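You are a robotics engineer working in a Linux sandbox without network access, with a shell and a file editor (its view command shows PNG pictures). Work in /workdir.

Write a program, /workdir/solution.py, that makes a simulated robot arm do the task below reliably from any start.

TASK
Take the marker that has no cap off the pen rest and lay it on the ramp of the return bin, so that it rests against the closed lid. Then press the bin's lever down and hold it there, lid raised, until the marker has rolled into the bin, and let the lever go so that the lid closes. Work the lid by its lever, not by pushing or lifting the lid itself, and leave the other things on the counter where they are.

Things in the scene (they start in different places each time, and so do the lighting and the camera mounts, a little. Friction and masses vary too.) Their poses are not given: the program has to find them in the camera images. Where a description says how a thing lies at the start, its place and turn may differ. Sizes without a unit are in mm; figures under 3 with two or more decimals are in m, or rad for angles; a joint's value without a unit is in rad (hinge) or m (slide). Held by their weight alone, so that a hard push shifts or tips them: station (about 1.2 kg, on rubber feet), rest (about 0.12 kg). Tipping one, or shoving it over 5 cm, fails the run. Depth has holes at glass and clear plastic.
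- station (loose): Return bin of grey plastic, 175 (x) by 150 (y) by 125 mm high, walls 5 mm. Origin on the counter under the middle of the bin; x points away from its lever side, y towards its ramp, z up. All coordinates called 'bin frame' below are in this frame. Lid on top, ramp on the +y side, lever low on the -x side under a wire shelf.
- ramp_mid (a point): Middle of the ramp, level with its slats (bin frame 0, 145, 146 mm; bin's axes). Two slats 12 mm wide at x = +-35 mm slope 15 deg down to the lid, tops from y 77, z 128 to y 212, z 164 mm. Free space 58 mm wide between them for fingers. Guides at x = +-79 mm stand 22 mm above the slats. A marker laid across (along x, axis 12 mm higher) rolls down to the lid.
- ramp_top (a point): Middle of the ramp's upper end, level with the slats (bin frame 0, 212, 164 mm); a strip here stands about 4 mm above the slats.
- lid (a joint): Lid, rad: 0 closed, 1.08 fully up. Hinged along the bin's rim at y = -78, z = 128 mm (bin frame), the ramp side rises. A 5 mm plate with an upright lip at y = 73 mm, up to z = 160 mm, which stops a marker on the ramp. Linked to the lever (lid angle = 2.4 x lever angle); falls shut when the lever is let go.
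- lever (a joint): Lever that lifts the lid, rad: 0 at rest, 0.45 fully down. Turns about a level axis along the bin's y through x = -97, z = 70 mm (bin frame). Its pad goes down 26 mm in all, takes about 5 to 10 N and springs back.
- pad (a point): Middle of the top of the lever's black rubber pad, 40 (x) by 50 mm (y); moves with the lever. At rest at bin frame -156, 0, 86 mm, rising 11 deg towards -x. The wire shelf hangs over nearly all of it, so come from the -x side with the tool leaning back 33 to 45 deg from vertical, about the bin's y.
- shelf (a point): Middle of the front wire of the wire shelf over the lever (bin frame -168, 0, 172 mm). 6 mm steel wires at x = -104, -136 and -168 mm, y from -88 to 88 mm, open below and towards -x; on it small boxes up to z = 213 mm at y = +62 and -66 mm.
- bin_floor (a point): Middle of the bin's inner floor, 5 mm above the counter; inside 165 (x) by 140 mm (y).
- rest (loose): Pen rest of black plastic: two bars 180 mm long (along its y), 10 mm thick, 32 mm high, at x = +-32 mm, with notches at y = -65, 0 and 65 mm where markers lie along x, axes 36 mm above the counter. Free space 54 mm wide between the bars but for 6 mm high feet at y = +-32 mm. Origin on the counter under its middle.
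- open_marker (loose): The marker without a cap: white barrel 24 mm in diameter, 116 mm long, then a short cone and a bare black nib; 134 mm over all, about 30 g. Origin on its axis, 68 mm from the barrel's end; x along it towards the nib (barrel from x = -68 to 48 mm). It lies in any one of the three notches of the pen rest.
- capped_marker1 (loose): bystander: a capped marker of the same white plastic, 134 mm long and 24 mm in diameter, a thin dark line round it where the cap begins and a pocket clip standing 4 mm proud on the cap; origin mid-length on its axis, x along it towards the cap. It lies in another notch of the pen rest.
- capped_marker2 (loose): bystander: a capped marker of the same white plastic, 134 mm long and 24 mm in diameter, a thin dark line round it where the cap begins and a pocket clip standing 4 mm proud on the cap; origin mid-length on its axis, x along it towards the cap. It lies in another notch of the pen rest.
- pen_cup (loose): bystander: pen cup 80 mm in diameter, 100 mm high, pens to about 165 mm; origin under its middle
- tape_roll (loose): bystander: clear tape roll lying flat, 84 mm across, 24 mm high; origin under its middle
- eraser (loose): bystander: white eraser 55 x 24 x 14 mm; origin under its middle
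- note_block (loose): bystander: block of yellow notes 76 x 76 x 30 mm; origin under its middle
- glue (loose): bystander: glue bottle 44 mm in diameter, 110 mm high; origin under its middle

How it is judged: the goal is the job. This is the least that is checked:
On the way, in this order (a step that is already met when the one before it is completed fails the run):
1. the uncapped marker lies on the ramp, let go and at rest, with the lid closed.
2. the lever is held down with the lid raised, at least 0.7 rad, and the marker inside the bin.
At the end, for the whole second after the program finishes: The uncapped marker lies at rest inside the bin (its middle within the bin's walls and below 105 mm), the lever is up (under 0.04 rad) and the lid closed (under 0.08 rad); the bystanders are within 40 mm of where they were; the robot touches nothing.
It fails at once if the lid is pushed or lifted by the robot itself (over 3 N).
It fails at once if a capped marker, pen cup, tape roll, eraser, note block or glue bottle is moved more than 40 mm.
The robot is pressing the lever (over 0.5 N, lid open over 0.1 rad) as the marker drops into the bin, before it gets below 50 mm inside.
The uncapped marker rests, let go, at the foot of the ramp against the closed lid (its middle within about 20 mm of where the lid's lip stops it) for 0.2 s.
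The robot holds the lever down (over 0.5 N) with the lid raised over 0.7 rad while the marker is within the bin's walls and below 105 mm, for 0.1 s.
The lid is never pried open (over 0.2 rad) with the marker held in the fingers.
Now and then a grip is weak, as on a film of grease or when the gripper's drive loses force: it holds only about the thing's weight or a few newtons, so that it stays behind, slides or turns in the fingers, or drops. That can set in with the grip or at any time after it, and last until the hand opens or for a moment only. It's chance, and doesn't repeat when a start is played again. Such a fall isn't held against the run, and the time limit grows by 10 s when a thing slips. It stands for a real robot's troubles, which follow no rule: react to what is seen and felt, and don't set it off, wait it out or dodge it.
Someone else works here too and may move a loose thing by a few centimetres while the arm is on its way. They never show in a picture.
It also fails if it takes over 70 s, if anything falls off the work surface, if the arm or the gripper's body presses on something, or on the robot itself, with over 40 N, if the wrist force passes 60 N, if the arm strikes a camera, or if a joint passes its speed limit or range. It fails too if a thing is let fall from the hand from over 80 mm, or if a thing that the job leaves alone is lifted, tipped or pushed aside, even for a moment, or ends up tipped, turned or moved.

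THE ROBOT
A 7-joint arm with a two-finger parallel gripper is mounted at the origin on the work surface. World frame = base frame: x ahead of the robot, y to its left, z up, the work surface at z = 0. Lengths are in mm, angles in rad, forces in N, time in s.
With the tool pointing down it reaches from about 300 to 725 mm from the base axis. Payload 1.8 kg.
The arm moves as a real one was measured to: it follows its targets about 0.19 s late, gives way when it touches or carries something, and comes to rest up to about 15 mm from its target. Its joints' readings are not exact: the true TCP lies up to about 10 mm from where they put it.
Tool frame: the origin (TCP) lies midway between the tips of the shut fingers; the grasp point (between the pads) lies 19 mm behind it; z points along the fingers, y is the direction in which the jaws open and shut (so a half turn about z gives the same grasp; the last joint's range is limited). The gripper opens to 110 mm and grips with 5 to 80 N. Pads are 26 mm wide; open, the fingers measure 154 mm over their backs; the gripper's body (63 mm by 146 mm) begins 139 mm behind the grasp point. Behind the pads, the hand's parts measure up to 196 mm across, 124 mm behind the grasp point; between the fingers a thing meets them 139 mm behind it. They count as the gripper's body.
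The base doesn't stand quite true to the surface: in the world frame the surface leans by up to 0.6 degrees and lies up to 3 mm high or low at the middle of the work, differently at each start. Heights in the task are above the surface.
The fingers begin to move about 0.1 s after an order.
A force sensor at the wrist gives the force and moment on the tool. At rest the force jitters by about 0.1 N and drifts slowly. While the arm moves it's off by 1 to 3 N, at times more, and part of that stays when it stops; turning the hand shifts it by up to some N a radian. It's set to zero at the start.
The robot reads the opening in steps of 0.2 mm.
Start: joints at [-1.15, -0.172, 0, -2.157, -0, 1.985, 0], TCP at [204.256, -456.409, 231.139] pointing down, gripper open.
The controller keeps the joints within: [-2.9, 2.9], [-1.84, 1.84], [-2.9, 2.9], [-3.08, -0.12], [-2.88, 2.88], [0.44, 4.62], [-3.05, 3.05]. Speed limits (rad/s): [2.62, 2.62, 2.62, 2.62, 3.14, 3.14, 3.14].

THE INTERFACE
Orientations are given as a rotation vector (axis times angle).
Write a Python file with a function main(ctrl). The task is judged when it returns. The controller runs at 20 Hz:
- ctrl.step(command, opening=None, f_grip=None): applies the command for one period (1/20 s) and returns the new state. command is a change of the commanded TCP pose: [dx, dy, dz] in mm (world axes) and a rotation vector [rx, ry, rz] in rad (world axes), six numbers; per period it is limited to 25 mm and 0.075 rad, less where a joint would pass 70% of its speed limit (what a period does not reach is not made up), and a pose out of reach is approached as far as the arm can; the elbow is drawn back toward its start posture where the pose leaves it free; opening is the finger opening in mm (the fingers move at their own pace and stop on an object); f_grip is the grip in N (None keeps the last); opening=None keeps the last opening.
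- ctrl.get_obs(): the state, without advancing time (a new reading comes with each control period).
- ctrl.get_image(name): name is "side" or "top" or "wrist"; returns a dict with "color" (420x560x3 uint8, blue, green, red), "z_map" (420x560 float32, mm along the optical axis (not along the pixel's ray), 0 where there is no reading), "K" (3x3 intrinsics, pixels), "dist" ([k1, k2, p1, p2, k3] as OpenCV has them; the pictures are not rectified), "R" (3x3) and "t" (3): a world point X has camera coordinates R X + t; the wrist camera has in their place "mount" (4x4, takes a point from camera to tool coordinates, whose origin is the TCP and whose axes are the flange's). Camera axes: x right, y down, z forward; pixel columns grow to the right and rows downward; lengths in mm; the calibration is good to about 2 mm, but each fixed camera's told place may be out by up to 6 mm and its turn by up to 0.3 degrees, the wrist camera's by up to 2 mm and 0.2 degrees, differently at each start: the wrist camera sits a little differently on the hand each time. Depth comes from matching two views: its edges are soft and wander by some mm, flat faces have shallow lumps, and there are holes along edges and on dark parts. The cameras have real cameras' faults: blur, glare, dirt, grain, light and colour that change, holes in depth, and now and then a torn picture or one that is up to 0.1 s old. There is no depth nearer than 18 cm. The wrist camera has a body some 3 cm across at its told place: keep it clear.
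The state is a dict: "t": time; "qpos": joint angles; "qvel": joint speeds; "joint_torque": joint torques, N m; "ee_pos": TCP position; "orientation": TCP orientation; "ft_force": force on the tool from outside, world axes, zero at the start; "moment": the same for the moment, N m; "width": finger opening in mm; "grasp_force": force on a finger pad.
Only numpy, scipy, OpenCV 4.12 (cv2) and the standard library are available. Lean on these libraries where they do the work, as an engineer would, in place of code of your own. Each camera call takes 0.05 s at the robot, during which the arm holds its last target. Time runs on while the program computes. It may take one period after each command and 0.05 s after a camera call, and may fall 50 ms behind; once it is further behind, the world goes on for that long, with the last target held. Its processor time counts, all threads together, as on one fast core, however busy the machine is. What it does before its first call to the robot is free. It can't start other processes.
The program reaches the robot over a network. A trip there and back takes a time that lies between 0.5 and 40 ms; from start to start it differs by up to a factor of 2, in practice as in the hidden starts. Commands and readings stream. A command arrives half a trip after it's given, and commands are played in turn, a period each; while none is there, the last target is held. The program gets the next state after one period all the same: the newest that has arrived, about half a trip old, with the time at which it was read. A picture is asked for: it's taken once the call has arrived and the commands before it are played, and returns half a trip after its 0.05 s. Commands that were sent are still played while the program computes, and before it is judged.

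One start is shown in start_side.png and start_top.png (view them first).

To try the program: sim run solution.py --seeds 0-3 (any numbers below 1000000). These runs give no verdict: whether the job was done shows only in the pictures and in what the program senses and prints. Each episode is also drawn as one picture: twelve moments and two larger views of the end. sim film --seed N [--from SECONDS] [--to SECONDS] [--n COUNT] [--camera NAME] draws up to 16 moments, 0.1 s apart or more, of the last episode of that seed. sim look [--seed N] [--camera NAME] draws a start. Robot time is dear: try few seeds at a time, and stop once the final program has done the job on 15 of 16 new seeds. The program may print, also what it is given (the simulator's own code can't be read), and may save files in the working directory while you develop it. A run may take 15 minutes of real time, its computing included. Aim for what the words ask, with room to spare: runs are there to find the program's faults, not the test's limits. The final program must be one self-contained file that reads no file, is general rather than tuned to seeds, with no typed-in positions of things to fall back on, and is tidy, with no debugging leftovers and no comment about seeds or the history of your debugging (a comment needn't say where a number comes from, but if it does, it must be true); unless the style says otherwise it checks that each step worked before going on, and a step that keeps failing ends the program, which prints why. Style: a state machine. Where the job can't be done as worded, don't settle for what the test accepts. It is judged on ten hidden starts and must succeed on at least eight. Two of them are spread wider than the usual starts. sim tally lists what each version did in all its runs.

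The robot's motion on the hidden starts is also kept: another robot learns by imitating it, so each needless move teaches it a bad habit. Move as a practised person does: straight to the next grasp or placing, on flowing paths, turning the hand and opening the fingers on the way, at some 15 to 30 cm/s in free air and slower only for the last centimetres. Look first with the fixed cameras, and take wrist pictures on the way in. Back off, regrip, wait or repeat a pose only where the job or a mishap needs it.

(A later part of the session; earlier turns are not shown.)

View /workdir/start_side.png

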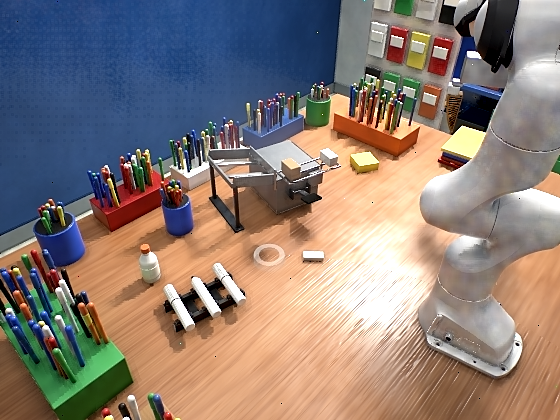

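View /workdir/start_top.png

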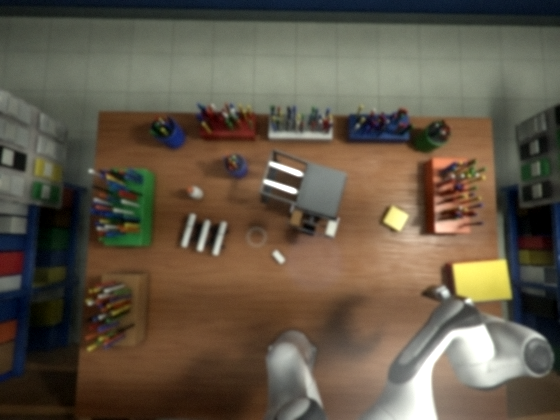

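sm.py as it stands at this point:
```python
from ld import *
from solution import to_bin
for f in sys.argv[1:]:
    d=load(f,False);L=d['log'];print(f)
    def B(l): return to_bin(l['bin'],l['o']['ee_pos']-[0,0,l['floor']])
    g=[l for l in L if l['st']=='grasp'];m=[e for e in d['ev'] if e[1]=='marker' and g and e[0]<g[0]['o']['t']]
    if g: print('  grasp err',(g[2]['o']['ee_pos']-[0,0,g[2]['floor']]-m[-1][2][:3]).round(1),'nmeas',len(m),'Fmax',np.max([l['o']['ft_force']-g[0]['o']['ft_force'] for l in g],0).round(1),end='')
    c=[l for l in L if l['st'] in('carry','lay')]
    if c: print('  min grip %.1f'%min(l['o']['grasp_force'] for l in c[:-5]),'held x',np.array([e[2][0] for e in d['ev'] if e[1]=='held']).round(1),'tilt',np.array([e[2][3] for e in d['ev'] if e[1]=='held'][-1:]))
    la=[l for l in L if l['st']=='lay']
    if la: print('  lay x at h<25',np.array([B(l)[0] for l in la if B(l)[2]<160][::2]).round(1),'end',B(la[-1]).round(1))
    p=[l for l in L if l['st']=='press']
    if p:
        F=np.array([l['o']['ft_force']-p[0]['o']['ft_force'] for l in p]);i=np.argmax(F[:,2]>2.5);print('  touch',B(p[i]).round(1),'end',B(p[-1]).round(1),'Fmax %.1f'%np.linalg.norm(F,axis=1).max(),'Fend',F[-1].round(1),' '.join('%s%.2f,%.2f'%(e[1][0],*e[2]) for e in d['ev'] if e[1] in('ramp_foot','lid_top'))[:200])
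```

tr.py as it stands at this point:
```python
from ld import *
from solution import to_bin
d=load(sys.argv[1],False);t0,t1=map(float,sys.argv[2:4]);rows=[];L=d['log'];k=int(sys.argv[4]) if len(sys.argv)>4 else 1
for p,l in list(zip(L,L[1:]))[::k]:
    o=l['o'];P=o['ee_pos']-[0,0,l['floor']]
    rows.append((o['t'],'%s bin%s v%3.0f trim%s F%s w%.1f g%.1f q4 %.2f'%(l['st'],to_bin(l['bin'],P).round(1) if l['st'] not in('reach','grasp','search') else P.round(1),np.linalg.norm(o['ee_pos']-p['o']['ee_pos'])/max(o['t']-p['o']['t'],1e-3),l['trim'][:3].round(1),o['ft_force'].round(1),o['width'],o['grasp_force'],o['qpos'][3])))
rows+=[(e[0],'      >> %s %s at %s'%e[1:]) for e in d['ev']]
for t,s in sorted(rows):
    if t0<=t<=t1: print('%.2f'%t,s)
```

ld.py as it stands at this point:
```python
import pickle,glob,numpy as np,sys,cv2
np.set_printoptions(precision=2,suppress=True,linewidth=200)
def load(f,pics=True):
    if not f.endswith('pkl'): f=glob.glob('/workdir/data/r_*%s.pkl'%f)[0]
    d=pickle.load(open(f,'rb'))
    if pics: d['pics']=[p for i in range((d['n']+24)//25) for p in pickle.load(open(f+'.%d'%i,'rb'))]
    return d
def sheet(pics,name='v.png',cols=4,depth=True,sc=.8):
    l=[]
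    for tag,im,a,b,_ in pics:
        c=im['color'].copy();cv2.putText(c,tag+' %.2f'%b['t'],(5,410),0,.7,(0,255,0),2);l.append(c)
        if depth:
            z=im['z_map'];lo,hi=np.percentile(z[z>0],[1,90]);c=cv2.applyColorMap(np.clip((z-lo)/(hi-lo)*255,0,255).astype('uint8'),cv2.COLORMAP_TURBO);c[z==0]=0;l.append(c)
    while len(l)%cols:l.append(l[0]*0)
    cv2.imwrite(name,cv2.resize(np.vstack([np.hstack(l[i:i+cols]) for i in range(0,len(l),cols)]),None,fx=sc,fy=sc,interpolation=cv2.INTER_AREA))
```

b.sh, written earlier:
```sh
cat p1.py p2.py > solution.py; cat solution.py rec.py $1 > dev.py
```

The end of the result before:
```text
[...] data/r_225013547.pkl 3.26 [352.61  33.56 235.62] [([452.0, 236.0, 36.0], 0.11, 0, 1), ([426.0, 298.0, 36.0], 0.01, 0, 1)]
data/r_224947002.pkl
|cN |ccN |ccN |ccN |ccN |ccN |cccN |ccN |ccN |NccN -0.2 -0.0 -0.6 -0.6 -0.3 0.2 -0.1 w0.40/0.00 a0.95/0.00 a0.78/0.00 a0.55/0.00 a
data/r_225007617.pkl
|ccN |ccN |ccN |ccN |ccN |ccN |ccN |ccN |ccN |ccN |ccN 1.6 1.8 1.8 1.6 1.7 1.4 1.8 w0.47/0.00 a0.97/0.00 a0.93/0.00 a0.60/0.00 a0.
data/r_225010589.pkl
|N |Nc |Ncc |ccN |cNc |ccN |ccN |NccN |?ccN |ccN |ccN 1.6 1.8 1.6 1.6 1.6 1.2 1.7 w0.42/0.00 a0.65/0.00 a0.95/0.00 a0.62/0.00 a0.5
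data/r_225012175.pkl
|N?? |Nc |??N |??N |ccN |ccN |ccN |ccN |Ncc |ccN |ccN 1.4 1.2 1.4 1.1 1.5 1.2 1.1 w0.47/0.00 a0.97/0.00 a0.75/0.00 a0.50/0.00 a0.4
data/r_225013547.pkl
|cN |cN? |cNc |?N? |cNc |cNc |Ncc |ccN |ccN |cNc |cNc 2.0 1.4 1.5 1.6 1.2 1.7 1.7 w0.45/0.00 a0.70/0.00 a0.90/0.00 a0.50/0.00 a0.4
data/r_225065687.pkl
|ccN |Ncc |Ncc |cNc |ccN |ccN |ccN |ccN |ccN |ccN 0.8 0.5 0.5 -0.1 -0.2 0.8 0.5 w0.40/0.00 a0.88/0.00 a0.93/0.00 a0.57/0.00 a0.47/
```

```bash
cd /workdir; mkdir -p old; mv data/r_* old/; sh b.sh hook.py; sim run dev.py --seeds 2,5,16,17 2>&1 | tail -40; python3 sm.py data/r_*pkl
```

```text
seed 2: ran (29.23 s, 0.45 s of it while the program computed)
  peaks (forces smoothed over 0.04 s; joint_speed as a share of its limit): {'wrist_N': 10.0, 'joint_speed': 0.69}; upsets: ['station was moved 19 mm at 10.2 s']
  printed:
    10.5 s: the marker is not in line with the ramp
    lid angle 0.92
    done: the marker is in the bin and the lid is closed
    survey@0.0 reach@0.0 grasp@6.1 carry@6.4 lay@8.8 lay@10.5 withdraw@12.4 approach_lever@13.2 press@16.2 let_go@26.1 
     /workdir/data/r_225542245.pkl bin [ 642.82 -161.39   -1.05   -0.29] marker [448.01 274.03  35.33  -0.24  -0.01] held [  3.54   1.13 -17.47   0.02] q4min -2.70
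seed 5: ran (26.08 s, 0.41 s of it while the program computed)
  peaks (forces smoothed over 0.04 s; joint_speed as a share of its limit): {'wrist_N': 12.44, 'joint_speed': 0.37}
  printed:
    lid angle 1.11
    done: the marker is in the bin and the lid is closed
    survey@0.0 reach@0.0 grasp@6.4 carry@6.7 lay@9.3 withdraw@11.4 approach_lever@12.3 press@15.3 let_go@23.4 
     /workdir/data/r_225531049.pkl bin [ 603.21 -113.82    0.13   -0.22] marker [383.8  382.08  35.51  -0.24   0.  ] held [  2.12   1.68 -18.12   0.02] q4min -2.90
seed 16: ran (20.79 s, 0.41 s of it while the program computed)
  peaks (forces smoothed over 0.04 s; joint_speed as a share of its limit): {'wrist_N': 10.99, 'joint_speed': 0.41}; upsets: ['station was moved 20 mm at 9.3 s']
  printed:
    9.5 s: the marker is not in line with the ramp
    lid angle 1.05
    done: the marker is in the bin and the lid is closed
    survey@0.0 reach@0.0 grasp@6.1 carry@6.4 lay@9.0 lay@9.5 withdraw@11.9 approach_lever@12.7 press@15.7 let_go@18.0 
     /workdir/data/r_225528529.pkl bin [ 640.59 -290.51    0.62   -0.2 ] marker [425.03 217.74  35.78   0.2   -0.01] held [  3.75   0.34 -17.69   0.01] q4min -2.58
seed 17: ran (22.12 s, 0.47 s of it while the program computed)
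  peaks (forces smoothed over 0.04 s; joint_speed as a share of its limit): {'wrist_N': 9.67, 'joint_speed': 0.39}
  printed:
    lid angle 0.63
    done: the marker is in the bin and the lid is closed
    survey@0.0 reach@0.0 grasp@6.1 carry@6.4 lay@8.8 withdraw@10.9 approach_lever@11.8 press@14.9 let_go@19.2 
     /workdir/data/r_225524252.pkl bin [ 623.51 -184.54   -0.22   -0.19] marker [412.01 246.9   35.6    0.07  -0.01] held [  4.07   0.68 -17.63   0.01] q4min -2.70
seed 2 drawn, picture: /workdir/pics/film_25_2.png
seed 5 drawn, picture: /workdir/pics/film_25_5.png
seed 16 drawn, picture: /workdir/pics/film_25_16.png
seed 17 drawn, picture: /workdir/pics/film_25_17.png
4 run
data/r_225524252.pkl
  grasp err [ -0.1   0.  -15.4] nmeas 12 Fmax [0.  0.  5.6]  min grip 25.0 held x [4.2 4.  3.9 4.2 3.8 4.2 3.9 4.1 3.9 3.8 4.2] tilt [0.01]
  lay x at h<25 [-4.2 -3.1 -1.2 -0.9 -1.  -1.7 -2.  -1.9] end [ -1.9 121.8 134.8]
  touch [-150.    -1.4   92.4] end [-151.7   -1.1   72.2] Fmax 9.8 Fend [-1.8  0.9  5.4] r0.45,0.00 l0.90,0.00 r0.00,0.15
data/r_225528529.pkl
  grasp err [  0.4  -0.5 -15.3] nmeas 12 Fmax [0.5 0.1 4.9]  min grip 25.0 held x [4.  3.9 3.8 4.2 4.  3.8 4.3 4.3 3.9 3.6 4.2 4.1 3.5] tilt [0.02]
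  lay x at h<25 [-7.9 -6.  -3.5 -2.5 -1.1 -0.6 -0.4 -0.7 -0.5] end [ -0.4 122.3 134.8]
  touch [-150.6   -1.3   94.6] end [-150.7   -1.5   65.8] Fmax 11.5 Fend [-2.7 -0.1  4.3] r0.47,0.00 r0.00,0.00 l0.00,0.00 r0.00,0.00 l0.00,0.00 r0.00,0.00 l0.00,0.00 r0.00,0.00 l0.00,0.00 l1.00,0.00 r0.00,0.20
data/r_225531049.pkl
  grasp err [  0.5  -0.3 -15.6] nmeas 11 Fmax [0.  0.4 6.7]  min grip 25.0 held x [2.  2.1 2.1 2.1 2.  2.  2.1 2.3 2.1 1.9 2.2] tilt [0.02]
  lay x at h<25 [-1.   0.   1.1  0.6 -0.4 -0.9 -1.2 -1.3] end [ -1.3 123.5 134.9]
  touch [-145.7    3.7   90.9] end [-148.5    1.3   62.7] Fmax 14.4 Fend [-10.   -4.5   9.3] r0.47,0.00 r0.00,0.00 l0.00,0.00 r0.00,0.00 l0.00,0.00 r0.00,0.00 l0.00,0.00 r0.00,0.00 l0.00,0.00 l0.56,0.00 r0.00,0.12
data/r_225542245.pkl
  grasp err [ -0.2   0.8 -16.2] nmeas 11 Fmax [0.5 0.  5.8]  min grip 25.0 held x [3.3 3.6 3.5 3.7 3.6 3.5 3.7 3.6 3.6 3.5 3.7 3.9 3.5 3.4 4.  3.4] tilt [0.02]
  lay x at h<25 [  0.3   0.8 -15.9 -16.7 -15.7 -13.7 -12.9  -8.3  -7.4  -6.3  -5.1  -4.8  -4.7] end [ -4.7 123.5 136.3]
  touch [-143.5    2.7   90.4] end [-151.7    6.1   68.6] Fmax 11.3 Fend [-2.7 -0.9  5.8] r0.47,0.00 r0.00,0.00 l0.00,0.00 r0.00,0.00 l0.00,0.00 r0.00,0.07 l0.00,0.00 l1.00,0.00 r0.00,0.23
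```

```bash
cd /workdir; python3 tr.py 225524252 12.4 21 3| cut -c1-120; echo; python3 tr.py 225531049 14 24 5| cut -c1-120; echo;  python3 tr.py 225542245 9.8 12.6 2| cut -c1-120|grep -v held;python3 tr.py 225542245 15 27 8| cut -c1-120; python3 -c "
from ld import *
l=[]
for k in('225524252','225531049'):
    P=load(k)['pics'];l+=[p for p in P if p[0]=='approach_lever'][-3::2]+[p for p in P if p[0]=='press'][-1:]+P[-2 if k=='225524252' else -1:][:1 if k!='225524252' else 2]
sheet(l[:8])"
```

View /workdir/v.png

```text
12.47 approach_lever bin[-89.9  69.3 238.4] v269 trim[-8.  12.2  0.2] F[-0.5 -1.   1.2] w0.5 g0.0 q4 -2.01
12.63       >> bin [ 621.43 -187.79    0.19   -0.2 ] at [ 515.71 -103.05  246.25   -0.2     0.11    0.17]
12.68 approach_lever bin[-130.6   58.3  245.8] v228 trim[-8.9 13.9 -0.9] F[-1.7 -0.3  1.3] w0.5 g0.0 q4 -2.21
12.83 approach_lever bin[-154.8   47.8  239.8] v157 trim[-8.3 12.4 -1.4] F[0.3 1.3 1. ] w0.5 g0.0 q4 -2.32
12.90       >> bin [ 622.27 -189.44    0.26   -0.2 ] at [ 469.56 -113.93  236.49   -0.2     0.17    0.25]
13.05 approach_lever bin[-183.9   25.9  223.3] v182 trim[-7.5 10.  -0.5] F[-0.3 -0.3  0.5] w0.5 g0.0 q4 -2.45
13.16       >> bin [ 623.3  -189.65    0.13   -0.2 ] at [ 432.67 -134.8   219.79   -0.2     0.22    0.32]
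13.26 approach_lever bin[-207.8    7.2  213.5] v149 trim[-7.5  8.9  1.3] F[-1.2 -1.9  0.2] w0.5 g0.0 q4 -2.54
13.42       >> bin [ 626.72 -188.32    0.22   -0.19] at [ 410.97 -145.33  205.76   -0.2     0.3     0.39]
13.47 approach_lever bin[-220.4    1.8  201.7] v 69 trim[-7.   8.6  1.7] F[-1.1 -1.5  1.4] w0.5 g0.0 q4 -2.61
13.62 approach_lever bin[-220.1    2.5  188.2] v 89 trim[-3.2  8.   1.7] F[-1.5 -1.5  0.2] w0.5 g0.0 q4 -2.66
13.68       >> bin [ 628.01 -187.17    0.16   -0.19] at [ 414.68 -143.39  184.64   -0.2     0.39    0.44]
13.82 approach_lever bin[-208.5    8.5  170.2] v110 trim[-0.5  5.3  2.5] F[-1.7  0.  -0.7] w0.5 g0.0 q4 -2.70
13.93       >> bin [ 627.87 -186.5    -0.05   -0.19] at [ 431.95 -140.9   162.15   -0.2     0.47    0.49]
14.03 approach_lever bin[-195.9    7.1  151.9] v119 trim[-0.2  0.8  2.8] F[-1.1 -1.1 -1.2] w0.5 g0.0 q4 -2.70
14.19       >> bin [ 626.43 -185.79   -0.13   -0.19] at [ 442.63 -147.75  138.45   -0.2     0.53    0.51]
14.24 approach_lever bin[-184.9    2.4  135. ] v 96 trim[ 0.4 -2.8  3.3] F[-1.1 -0.6 -0.6] w0.5 g0.0 q4 -2.70
14.39 approach_lever bin[-176.7    0.9  125.2] v 85 trim[ 1.5 -4.9  3.9] F[-1.2 -0.7  0.1] w0.5 g0.0 q4 -2.69
14.45       >> bin [ 625.63 -184.48   -0.15   -0.19] at [ 457.97 -152.63  122.4    -0.2     0.58    0.52]
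14.60 approach_lever bin[-163.1   -0.8  113.5] v 76 trim[ 2.1 -6.5  3.5] F[-0.  0. -0.] w0.5 g0.0 q4 -2.66
14.71       >> bin [ 625.17 -184.23   -0.17   -0.19] at [ 469.46 -157.62  107.37   -0.2     0.61    0.5 ]
14.81 approach_lever bin[-156.2   -4.   102.4] v 52 trim[ 3.  -6.9  2.9] F[-1.  -0.6 -0.9] w0.5 g0.0 q4 -2.65
14.96 press bin[-153.4   -2.3   98.1] v 34 trim[ 4.8 -6.3  2.5] F[-0.9 -0.6 -0.5] w0.5 g0.0 q4 -2.64
15.11 press bin[-150.8    0.7   96.6] v 24 trim[ 5.8 -6.4  2.1] F[ 0.3 -0.6  0.2] w0.5 g0.0 q4 -2.63
15.26 press bin[-149.7    0.7   95.1] v 16 trim[ 5.6 -7.1  1.9] F[-0.1 -0.2  0. ] w0.5 g0.0 q4 -2.63
15.41 press bin[-150.    -1.4   92.4] v 16 trim[ 5.1 -6.9  1.9] F[-0.4  0.4  2. ] w0.5 g1.2 q4 -2.63
15.56 press bin[-149.2   -0.7   91.7] v  6 trim[ 4.8 -6.5  1.6] F[-4.5  0.3  5.2] w0.5 g2.5 q4 -2.63
15.71 press bin[-149.    -0.7   90.5] v 12 trim[ 4.8 -6.5  1.6] F[-6.2  0.4  7.1] w0.5 g3.2 q4 -2.63
15.86 press bin[-149.7   -0.7   87. ] v 31 trim[ 4.8 -6.5  1.6] F[-6.2  0.7  7.5] w0.5 g3.3 q4 -2.63
16.01 press bin[-150.9   -0.7   81.4] v 39 trim[ 4.8 -6.5  1.6] F[-4.7  0.   6.6] w0.5 g3.2 q4 -2.63
16.16 press bin[-151.5   -0.6   76.8] v 25 trim[ 4.8 -6.5  1.6] F[-3.6 -0.5  5.5] w0.5 g2.8 q4 -2.63
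16.31 press bin[-151.6   -0.6   74.3] v 13 trim[ 4.8 -6.5  1.6] F[-3.1 -0.3  4.4] w0.5 g2.6 q4 -2.63
16.46 press bin[-151.6   -0.6   73.2] v  5 trim[ 4.8 -6.5  1.6] F[-2.6 -0.1  4.6] w0.5 g2.5 q4 -2.63
16.61 press bin[-151.6   -0.6   72.9] v  2 trim[ 4.8 -6.5  1.6] F[-2.4 -0.4  4.6] w0.5 g2.4 q4 -2.63
16.76 press bin[-151.6   -0.7   72.8] v  1 trim[ 4.8 -6.5  1.6] F[-2.5 -0.   4.6] w0.5 g2.4 q4 -2.63
16.91 press bin[-151.6   -0.7   72.7] v  0 trim[ 4.8 -6.5  1.6] F[-2.8 -0.2  4.5] w0.5 g2.4 q4 -2.63
17.06 press bin[-151.6   -0.8   72.7] v  0 trim[ 4.8 -6.5  1.6] F[-2.7 -0.1  4.8] w0.5 g2.4 q4 -2.63
17.21 press bin[-151.6   -0.8   72.7] v  0 trim[ 4.8 -6.5  1.6] F[-2.8 -0.1  4.6] w0.5 g2.4 q4 -2.63
17.36 press bin[-151.6   -0.8   72.6] v  0 trim[ 4.8 -6.5  1.6] F[-2.7  0.   4.5] w0.5 g2.4 q4 -2.63
17.51 press bin[-151.6   -0.8   72.6] v  0 trim[ 4.8 -6.5  1.6] F[-2.4 -0.1  4.5] w0.5 g2.4 q4 -2.63
17.66 press bin[-151.6   -0.9   72.5] v  0 trim[ 4.8 -6.5  1.6] F[-2.7  0.3  4.4] w0.5 g2.4 q4 -2.63
17.81 press bin[-151.6   -0.9   72.5] v  0 trim[ 4.8 -6.5  1.6] F[-2.5 -0.   4.5] w0.5 g2.4 q4 -2.63
17.96 press bin[-151.6   -0.9   72.4] v  0 trim[ 4.8 -6.5  1.6] F[-2.8  0.3  4.4] w0.5 g2.4 q4 -2.63
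18.11 press bin[-151.6   -1.    72.4] v  0 trim[ 4.8 -6.5  1.6] F[-2.7  0.   4.6] w0.5 g2.4 q4 -2.63
18.26 press bin[-151.6   -1.    72.4] v  0 trim[ 4.8 -6.5  1.6] F[-2.4  0.2  4.5] w0.5 g2.4 q4 -2.63
18.41 press bin[-151.6   -1.    72.3] v  1 trim[ 4.8 -6.5  1.6] F[-2.6  0.3  4.5] w0.5 g2.4 q4 -2.63
18.56 press bin[-151.6   -1.    72.3] v  0 trim[ 4.8 -6.5  1.6] F[-2.5  0.4  4.6] w0.5 g2.4 q4 -2.63
18.71 press bin[-151.6   -1.    72.3] v  0 trim[ 4.8 -6.5  1.6] F[-2.6  0.4  4.7] w0.5 g2.4 q4 -2.63
18.86 press bin[-151.7   -1.1   72.2] v  0 trim[ 4.8 -6.5  1.6] F[-2.7  0.3  4.5] w0.5 g2.4 q4 -2.63
19.01 press bin[-151.7   -1.1   72.2] v  1 trim[ 4.8 -6.5  1.6] F[-2.5  0.5  4.7] w0.5 g2.4 q4 -2.63
19.16 press bin[-151.7   -1.1   72.2] v  1 trim[ 4.8 -6.5  1.6] F[-2.5  0.6  4.4] w0.5 g2.4 q4 -2.63
19.38 let_go bin[-151.7   -1.1   72.1] v  0 trim[ 4.8 -6.5  1.6] F[-2.5  0.5  4.6] w0.5 g2.4 q4 -2.63
19.52 let_go bin[-151.7   -1.1   72.2] v  1 trim[ 4.8 -6.5  1.6] F[-2.8  0.4  4.4] w0.5 g2.4 q4 -2.63
19.68 let_go bin[-151.4   -1.1   72.4] v  3 trim[ 4.8 -6.5  1.6] F[-3.7  0.7  4.2] w0.5 g2.4 q4 -2.63
19.82 let_go bin[-151.    -1.2   73.1] v  8 trim[ 4.8 -6.5  1.6] F[-5.1  1.1  3.5] w0.5 g2.3 q4 -2.63
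19.98 let_go bin[-150.2   -1.4   76.5] v 32 trim[ 4.8 -6.5  1.6] F[-4.5  0.8  2.1] w0.5 g1.8 q4 -2.63
20.12 let_go bin[-150.1   -1.6   84.4] v 65 trim[ 4.8 -6.5  1.6] F[-1.1  0.5  0.7] w0.5 g1.2 q4 -2.63
20.27 let_go bin[-150.9   -3.1   96.9] v 87 trim[ 4.8 -6.5  1.6] F[0.2 0.2 0.7] w0.5 g0.0 q4 -2.62
20.43 let_go bin[-157.5   -6.2  110.1] v110 trim[ 4.  -4.8  1.3] F[-0.  -1.1 -0.3] w0.5 g0.0 q4 -2.62
20.57 let_go bin[-165.4   -6.7  125.9] v116 trim[ 2.2 -1.2 -0. ] F[-0.3 -1.8  0.4] w0.5 g0.0 q4 -2.63
20.74       >> bin [ 623.51 -184.54   -0.22   -0.19] at [ 453.36 -153.8   137.27   -0.19    0.52    0.48]
20.74       >> lid_top [0.9 0. ] at [ 453.36 -153.8   137.27   -0.19    0.52    0.48]
20.74       >> ramp_foot [0.   0.15] at [ 453.36 -153.8   137.27   -0.19    0.52    0.48]

14.10 approach_lever bin[-212.4   -3.6  181.1] v 93 trim[-2.9 -6.4  3.4] F[-3.2  1.5 -0.8] w0.5 g0.0 q4 -2.83
14.16       >> bin [ 602.66 -110.76    0.41   -0.2 ] at [395.63 -76.1  176.63  -0.23   0.41  -0.43]
14.42       >> bin [ 603.2  -109.01    0.49   -0.19] at [408.68 -79.11 154.57  -0.22   0.49  -0.47]
14.47 approach_lever bin[-192.6   -6.7  150.4] v104 trim[-0.7 -2.6  3.4] F[-1.4  0.7 -2. ] w0.5 g0.0 q4 -2.89
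14.68       >> bin [ 606.39 -107.77    0.6    -0.19] at [425.08 -79.75 134.59  -0.2    0.55  -0.49]
14.78 approach_lever bin[-179.3   -7.1  125.1] v100 trim[-1.   0.2  1.9] F[-1.5  0.1 -2.6] w0.5 g0.0 q4 -2.89
14.95       >> bin [ 602.92 -106.99    0.64   -0.19] at [433.72 -83.14 114.44  -0.2    0.6   -0.49]
15.10 approach_lever bin[-166.2   -6.4  106.6] v 60 trim[2.2 3.1 2.9] F[-2.6  1.3 -2.8] w0.5 g0.0 q4 -2.87
15.21       >> bin [ 602.95 -108.33    0.53   -0.21] at [445.95 -79.26 104.57  -0.2    0.61  -0.49]
15.41 press bin[-152.8    4.   100.9] v 41 trim[5.5 2.  1.9] F[-2.   0.7 -2.1] w0.5 g0.0 q4 -2.83
15.66 press bin[-150.6   -0.5   95.6] v 48 trim[ 6.  -1.8  0. ] F[-2.   0.2 -2.5] w0.5 g0.0 q4 -2.82
15.91 press bin[-149.4   -6.4   94.1] v 16 trim[6.4 1.6 1. ] F[-2.7  0.2 -2.1] w0.5 g0.0 q4 -2.82
16.16 press bin[-147.4    3.6   93.4] v 38 trim[5.  4.  1.9] F[-2.2  0.3 -2.2] w0.5 g0.0 q4 -2.82
16.41 press bin[-145.7    3.7   90.9] v 13 trim[0.7 1.2 2.8] F[-2.7  2.1  0.6] w0.5 g1.1 q4 -2.83
16.66 press bin[-147.     0.8   91.6] v 26 trim[0.7 1.2 2.8] F[-2.3  0.8 -1. ] w0.5 g0.4 q4 -2.85
16.91 press bin[-147.8   -0.    91.3] v  3 trim[-2.   1.7  2.9] F[-1.8  0.8 -0.8] w0.5 g0.6 q4 -2.86
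17.16 press bin[-148.     0.1   91.1] v  1 trim[-2.   1.7  2.9] F[-1.2  0.6 -0.2] w0.5 g0.7 q4 -2.87
17.41 press bin[-148.     0.2   90.7] v  2 trim[-2.   1.7  2.9] F[-2.2  0.7  0. ] w0.5 g0.9 q4 -2.87
17.66 press bin[-148.4    0.5   90.6] v  4 trim[-2.   1.7  2.9] F[-2.3 -0.1 -0.3] w0.5 g0.9 q4 -2.87
17.91 press bin[-149.7    0.4   90.7] v  5 trim[-2.   1.7  2.9] F[ 0.1 -0.6 -0.4] w0.5 g1.0 q4 -2.87
18.16 press bin[-151.7   -0.5   91.1] v 12 trim[-2.   1.7  2.9] F[-1.2  0.  -0.3] w0.5 g0.8 q4 -2.86
18.41 press bin[-154.4   -2.6   91.6] v 10 trim[-1.5  2.   1.8] F[-1.4  0.1 -0.4] w0.5 g0.6 q4 -2.86
18.66 press bin[-152.9   -2.    89.7] v 22 trim[ 1.   3.2 -2.8] F[-8.1 -1.   5.4] w0.5 g3.2 q4 -2.83
18.91 press bin[-153.    -1.7   84.5] v 22 trim[ 1.   3.2 -2.8] F[-8.7 -0.9  5.4] w0.5 g3.1 q4 -2.80
19.16 press bin[-153.6   -1.4   80.5] v 14 trim[ 1.   3.2 -2.8] F[-8.7 -1.6  4.8] w0.5 g2.9 q4 -2.78
19.41 press bin[-154.    -1.1   76. ] v 22 trim[ 1.   3.2 -2.8] F[-9.2 -2.3  5.4] w0.5 g3.2 q4 -2.76
19.66 press bin[-154.4   -1.1   68.7] v 32 trim[ 1.   3.2 -2.8] F[-8.5 -1.2  4.2] w0.5 g3.2 q4 -2.74
19.91 press bin[-154.3   -1.1   63. ] v 13 trim[ 1.   3.2 -2.8] F[-6.4 -0.9  2.5] w0.5 g2.5 q4 -2.73
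20.16 press bin[-154.1   -0.8   62.2] v  2 trim[ 1.   3.2 -2.8] F[-8.1 -0.4  2. ] w0.5 g2.3 q4 -2.73
20.41 press bin[-154.2   -0.5   62.2] v  3 trim[ 1.   3.2 -2.8] F[-8.1 -0.2  1.7] w0.5 g2.4 q4 -2.73
20.66 press bin[-154.4   -0.1   62.6] v  3 trim[ 1.   3.2 -2.8] F[-8.2 -1.   2.3] w0.5 g2.4 q4 -2.74
20.91 press bin[-154.4    0.3   63.3] v  4 trim[ 1.   3.2 -2.8] F[-8.2 -1.4  2.5] w0.5 g2.4 q4 -2.75
21.16 press bin[-154.4    0.6   64. ] v  1 trim[ 1.   3.2 -2.8] F[-8.  -1.2  2.5] w0.5 g2.5 q4 -2.77
21.41 press bin[-154.2    0.8   63.7] v  2 trim[ 1.   3.2 -2.8] F[-8.  -0.9  2.7] w0.5 g2.5 q4 -2.78
21.66 press bin[-153.8    0.9   63. ] v  5 trim[ 1.   3.2 -2.8] F[-8.5 -1.7  2.3] w0.5 g2.5 q4 -2.79
21.91 press bin[-153.4    0.8   60.8] v 11 trim[ 1.   3.2 -2.8] F[-9.2 -1.2  4. ] w0.5 g3.5 q4 -2.80
22.16 press bin[-152.     1.2   60.5] v  8 trim[ 1.   3.2 -2.8] F[-11.   -1.9   6.5] w0.5 g5.1 q4 -2.82
22.41 press bin[-149.4    1.5   60.8] v  7 trim[ 1.   3.2 -2.8] F[-10.7  -2.4   6.8] w0.5 g5.0 q4 -2.83
22.57       >> lid_top [0. 0.] at [457.91 -76.94  61.4   -0.2    0.62   0.42]
22.57       >> ramp_foot [0. 0.] at [457.91 -76.94  61.4   -0.2    0.62   0.42]
22.72 press bin[-148.7    1.3   61. ] v  1 trim[ 1.   3.2 -2.8] F[-11.   -2.6   6.7] w0.5 g5.0 q4 -2.84
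22.83       >> lid_top [0. 0.] at [458.16 -77.09  63.24  -0.2    0.63   0.45]
22.83       >> ramp_foot [0. 0.] at [458.16 -77.09  63.24  -0.2    0.63   0.45]
23.03 press bin[-148.5    1.3   62.9] v  1 trim[ 1.   3.2 -2.8] F[-11.5  -3.7   6. ] w0.5 g4.8 q4 -2.84
23.10       >> lid_top [0. 0.] at [458.29 -77.12  63.49  -0.2    0.63   0.46]
23.10       >> ramp_foot [0. 0.] at [458.29 -77.12  63.49  -0.2    0.63   0.46]
23.37       >> lid_top [0. 0.] at [458.18 -77.15  63.25  -0.21   0.63   0.47]
23.37       >> ramp_foot [0. 0.] at [458.18 -77.15  63.25  -0.21   0.63   0.47]
23.48 let_go bin[-148.5    1.2   62.9] v  1 trim[ 1.   3.2 -2.8] F[-11.2  -4.    6.2] w0.5 g4.7 q4 -2.84
23.73 let_go bin[-148.     1.5   63.9] v  8 trim[ 1.   3.2 -2.8] F[-8.1 -3.9  0.8] w0.5 g2.0 q4 -2.85
23.98 let_go bin[-147.5    1.8   70.2] v 42 trim[ 1.   3.2 -2.8] F[-7.  -3.2  0.2] w0.5 g1.6 q4 -2.85

9.80       >> bin [ 633.34 -169.65   -0.82   -0.3 ] at [663.86 -49.53 173.89  -0.31  -0.01  -0.02]
9.90 lay bin[ -3.9 123.3 168.8] v 64 trim[7.5 6.6 3.6] F[ 0.1  0.5 -0.6] w21.2 g25.0 q4 -1.55
10.00 lay bin[ -2.  122.3 163.6] v 54 trim[7.4 6.1 3.4] F[-0.4  0.9  0.4] w21.2 g25.0 q4 -1.55
10.07       >> bin [ 633.46 -169.6    -0.9    -0.3 ] at [668.69 -53.08 159.58  -0.32  -0.01  -0.02]
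10.17 lay bin[  0.7 122.2 155.5] v 49 trim[6.5 6.2 3.1] F[ 0.3  0.5 -0.3] w21.2 g25.0 q4 -1.56
10.27 lay bin[  0.7 123.  151.1] v 45 trim[5.3 6.4 2.8] F[ 0.5  0.2 -0.2] w21.2 g25.0 q4 -1.56
10.32       >> bin [ 651.41 -164.23   -0.79   -0.3 ] at [669.94 -51.62 147.4   -0.31  -0.01  -0.02]
10.43 lay bin[-16.7 114.2 143.5] v 49 trim[4.1 6.3 2.5] F[ 0.4  0.5 -1.1] w21.2 g25.0 q4 -1.58
10.53 lay bin[-16.3 115.1 142.9] v 14 trim[3.2 5.8 2.1] F[-0.5  1.  -0.8] w21.2 g25.0 q4 -1.58
10.64       >> bin [ 651.57 -164.08   -0.77   -0.3 ] at [671.37 -48.64 144.26  -0.31  -0.01  -0.02]
10.69 lay bin[-14.3 116.4 146.4] v 29 trim[2.6 5.1 2.1] F[ 0.7  1.5 -0.1] w21.2 g25.0 q4 -1.57
10.79 lay bin[-13.3 116.8 149.5] v 33 trim[1.8 4.2 2.9] F[-0.2  0.6 -0.7] w21.2 g25.0 q4 -1.56
10.90       >> bin [ 651.42 -164.35   -0.88   -0.3 ] at [674.08 -48.81 153.1   -0.31  -0.    -0.02]
10.95 lay bin[-11.1 117.1 157.1] v 60 trim[0.8 3.2 3.7] F[ 0.2  0.6 -0.3] w21.2 g25.0 q4 -1.54
11.05 lay bin[ -8.7 117.4 163. ] v 60 trim[-0.5  2.7  4.6] F[0.1 1.2 0.5] w21.2 g25.0 q4 -1.53
11.17       >> bin [ 651.54 -164.34   -0.95   -0.3 ] at [679.91 -49.19 166.08  -0.31   0.01  -0.01]
11.22 lay bin[ -6.  119.  167.7] v 30 trim[-1.4  2.7  5.4] F[0.  1.1 0.4] w21.2 g25.0 q4 -1.52
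11.32 lay bin[ -6.1 120.  167.7] v 11 trim[-1.6  3.2  5.8] F[-0.2  0.7 -0.1] w21.2 g25.0 q4 -1.52
11.43       >> bin [ 650.84 -164.06   -0.79   -0.3 ] at [680.7  -46.23 166.27  -0.31   0.01  -0.01]
11.47 lay bin[ -6.6 122.1 166. ] v 21 trim[-1.3  3.6  5.5] F[-0.1  0.4  0.5] w21.2 g25.0 q4 -1.52
11.57 lay bin[ -7.7 123.  162.3] v 42 trim[-0.2  3.6  4.9] F[ 0.3  0.8 -0.2] w21.2 g25.0 q4 -1.52
11.69       >> bin [ 651.13 -164.19   -0.85   -0.3 ] at [679.1  -43.88 155.85  -0.3   -0.01  -0.01]
11.74 lay bin[ -7.9 123.2 153.5] v 60 trim[1.3 3.4 4.2] F[0.1 1.5 0.3] w21.2 g25.0 q4 -1.52
11.84 lay bin[ -6.9 122.9 147.5] v 59 trim[2.7 3.1 3.6] F[ 0.4  0.5 -0.5] w21.2 g25.0 q4 -1.52
11.95       >> bin [ 651.97 -164.25   -0.83   -0.29] at [681.49 -45.32 141.52  -0.31  -0.01  -0.01]
12.00 lay bin[ -5.5 122.4 140.4] v 45 trim[3.8 3.  3.1] F[ 0.4  0.5 -0.1] w21.2 g25.0 q4 -1.52
12.10 lay bin[ -4.9 122.4 137.6] v 24 trim[4.3 3.1 2.9] F[ 0.2  0.9 -0.8] w21.2 g25.0 q4 -1.52
12.22       >> bin [ 652.03 -164.18   -0.73   -0.29] at [682.85 -45.34 135.53  -0.31  -0.01  -0.01]
12.27 lay bin[ -4.7 123.  136.3] v  7 trim[4.7 3.3 2.6] F[ 0.4  0.6 -0.2] w21.2 g25.0 q4 -1.52
12.37 lay bin[ -4.7 123.5 136.3] v  5 trim[5.  3.2 2.4] F[-0.   1.  -0.1] w26.2 g0.0 q4 -1.52
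12.47 withdraw bin[ -4.5 123.8 136.3] v  3 trim[5.1 3.  2. ] F[-0.   0.   0.1] w40.0 g0.0 q4 -1.52
12.57 withdraw bin[ -4.4 123.7 136.4] v  3 trim[5.3 2.7 1.6] F[ 0.4  0.5 -0.2] w41.7 g0.0 q4 -1.52
15.09       >> bin [ 653.76 -159.41   -0.73   -0.26] at [ 448.42 -110.46  176.95   -0.3     0.41   -0.44]
15.14 approach_lever bin[-208.    -6.2  173. ] v102 trim[-3.7 -3.4  3.7] F[0.2 1.2 0.8] w0.5 g0.0 q4 -2.68
15.35       >> bin [ 654.18 -157.47   -0.48   -0.26] at [ 460.89 -112.51  155.     -0.28    0.48   -0.47]
15.62       >> bin [ 654.6  -156.88   -0.52   -0.26] at [ 476.17 -115.12  134.53   -0.27    0.54   -0.49]
15.67 approach_lever bin[-180.2   -5.3  131.1] v 96 trim[0.  0.2 3.5] F[0.9 1.7 0.4] w0.5 g0.0 q4 -2.70
15.88       >> bin [ 654.22 -154.39   -0.52   -0.25] at [ 485.69 -118.9   115.63   -0.27    0.58   -0.49]
16.14       >> bin [ 654.73 -155.92   -0.65   -0.26] at [ 499.55 -116.97  104.91   -0.27    0.6    -0.49]
16.19 approach_lever bin[-157.7   -1.1  104.3] v 57 trim[5.7 2.6 4.7] F[0.3 1.3 0.1] w0.5 g0.0 q4 -2.65
16.59 press bin[-151.2   -3.2   97.1] v 31 trim[7.8 0.4 0. ] F[0.1 0.8 0.3] w0.5 g0.0 q4 -2.63
16.99 press bin[-147.9    2.1   92.5] v 23 trim[7.3 3.2 1.4] F[-0.1  0.8  0.2] w0.5 g0.2 q4 -2.63
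17.39 press bin[-143.3    2.6   90.6] v  2 trim[6.8 3.  1.7] F[-1.7  1.9  2.3] w0.5 g0.8 q4 -2.64
17.79 press bin[-143.5    2.8   90.2] v  2 trim[6.8 3.  1.7] F[-2.5  1.4  2.8] w0.5 g1.0 q4 -2.66
18.19 press bin[-143.5    3.1   89.8] v  2 trim[6.8 3.  1.7] F[-2.2  1.5  3.7] w0.5 g1.2 q4 -2.67
18.59 press bin[-143.2    3.2   89.1] v  2 trim[6.8 3.  1.7] F[-3.9  2.1  4.3] w0.5 g1.7 q4 -2.67
18.99 press bin[-144.6    3.1   89. ] v  5 trim[6.8 3.  1.7] F[-0.3  1.8  3.8] w0.5 g1.8 q4 -2.67
19.39 press bin[-146.9    2.7   90.3] v  8 trim[6.8 3.  1.7] F[1.  1.2 0.8] w0.5 g0.4 q4 -2.66
19.79 press bin[-148.     1.6   89.9] v  3 trim[6.8 3.  1.7] F[1.  1.9 1.6] w0.5 g0.6 q4 -2.63
20.19 press bin[-148.6    1.3   89.5] v  3 trim[6.8 3.  1.7] F[1.2 1.5 1.9] w0.5 g0.9 q4 -2.54
20.59 press bin[-146.8    2.2   86.5] v 17 trim[6.8 3.  1.7] F[-5.1  0.7  8.1] w0.5 g3.3 q4 -2.47
20.99 press bin[-148.5    2.3   79.4] v  7 trim[6.8 3.  1.7] F[-5.3  2.6  6.3] w0.5 g2.8 q4 -2.45
21.39 press bin[-147.9    2.5   81.4] v  3 trim[6.8 3.  1.7] F[-5.5  3.4  6.9] w0.5 g2.9 q4 -2.46
21.79 press bin[-148.4    3.2   81.1] v  3 trim[6.8 3.  1.7] F[-5.5  3.1  7.2] w0.5 g2.9 q4 -2.48
22.19 press bin[-148.7    4.    80.5] v  3 trim[6.8 3.  1.7] F[-5.7  3.2  7.4] w0.5 g2.9 q4 -2.50
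22.59 press bin[-148.9    4.8   79.8] v  3 trim[6.8 3.  1.7] F[-5.6  2.1  7.1] w0.5 g2.9 q4 -2.53
22.99 press bin[-149.     5.9   78.3] v 10 trim[6.8 3.  1.7] F[-7.8  0.8  7.9] w0.5 g3.3 q4 -2.55
23.39 press bin[-150.7    6.2   71.8] v 10 trim[6.8 3.  1.7] F[-5.5  0.4  6.5] w0.5 g2.9 q4 -2.52
23.79 press bin[-151.4    5.9   72.8] v  6 trim[6.8 3.  1.7] F[-4.4  1.1  6.6] w0.5 g2.7 q4 -2.47
24.19 press bin[-151.4    5.7   74.1] v  1 trim[6.8 3.  1.7] F[-3.4  1.4  6.7] w0.5 g2.8 q4 -2.46
24.59 press bin[-151.3    6.1   73.9] v  2 trim[6.8 3.  1.7] F[-4.4  0.   6.8] w0.5 g2.8 q4 -2.46
24.99 press bin[-151.5    6.2   72.4] v  8 trim[6.8 3.  1.7] F[-4.9  0.1  6.8] w0.5 g3.0 q4 -2.46
25.39 press bin[-151.7    6.1   67.8] v 13 trim[6.8 3.  1.7] F[-4.2 -0.1  6.3] w0.5 g2.9 q4 -2.46
25.45       >> lid_top [0. 0.] at [ 509.41 -110.96   66.51   -0.27    0.62    0.45]
25.45       >> ramp_foot [0. 0.] at [ 509.41 -110.96   66.51   -0.27    0.62    0.45]
25.72       >> lid_top [0. 0.] at [ 509.39 -110.93   70.39   -0.26    0.62    0.45]
25.72       >> ramp_foot [0. 0.] at [ 509.39 -110.93   70.39   -0.26    0.62    0.45]
25.92 press bin[-151.8    6.1   69.4] v  7 trim[6.8 3.  1.7] F[-2.1 -0.4  5.7] w0.5 g2.6 q4 -2.45
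26.12       >> lid_top [0. 0.] at [ 509.6  -111.01   67.79   -0.26    0.62    0.45]
26.12       >> ramp_foot [0.   0.07] at [ 509.6  -111.01   67.79   -0.26    0.62    0.45]
26.44 let_go bin[-151.3    6.1   67.4] v  2 trim[6.8 3.  1.7] F[-3.6  0.6  5.2] w0.5 g2.4 q4 -2.45
26.84 let_go bin[-151.2    6.5   68.8] v 22 trim[6.8 3.  1.7] F[-4.1 -0.6  3.5] w0.5 g1.7 q4 -2.45
```

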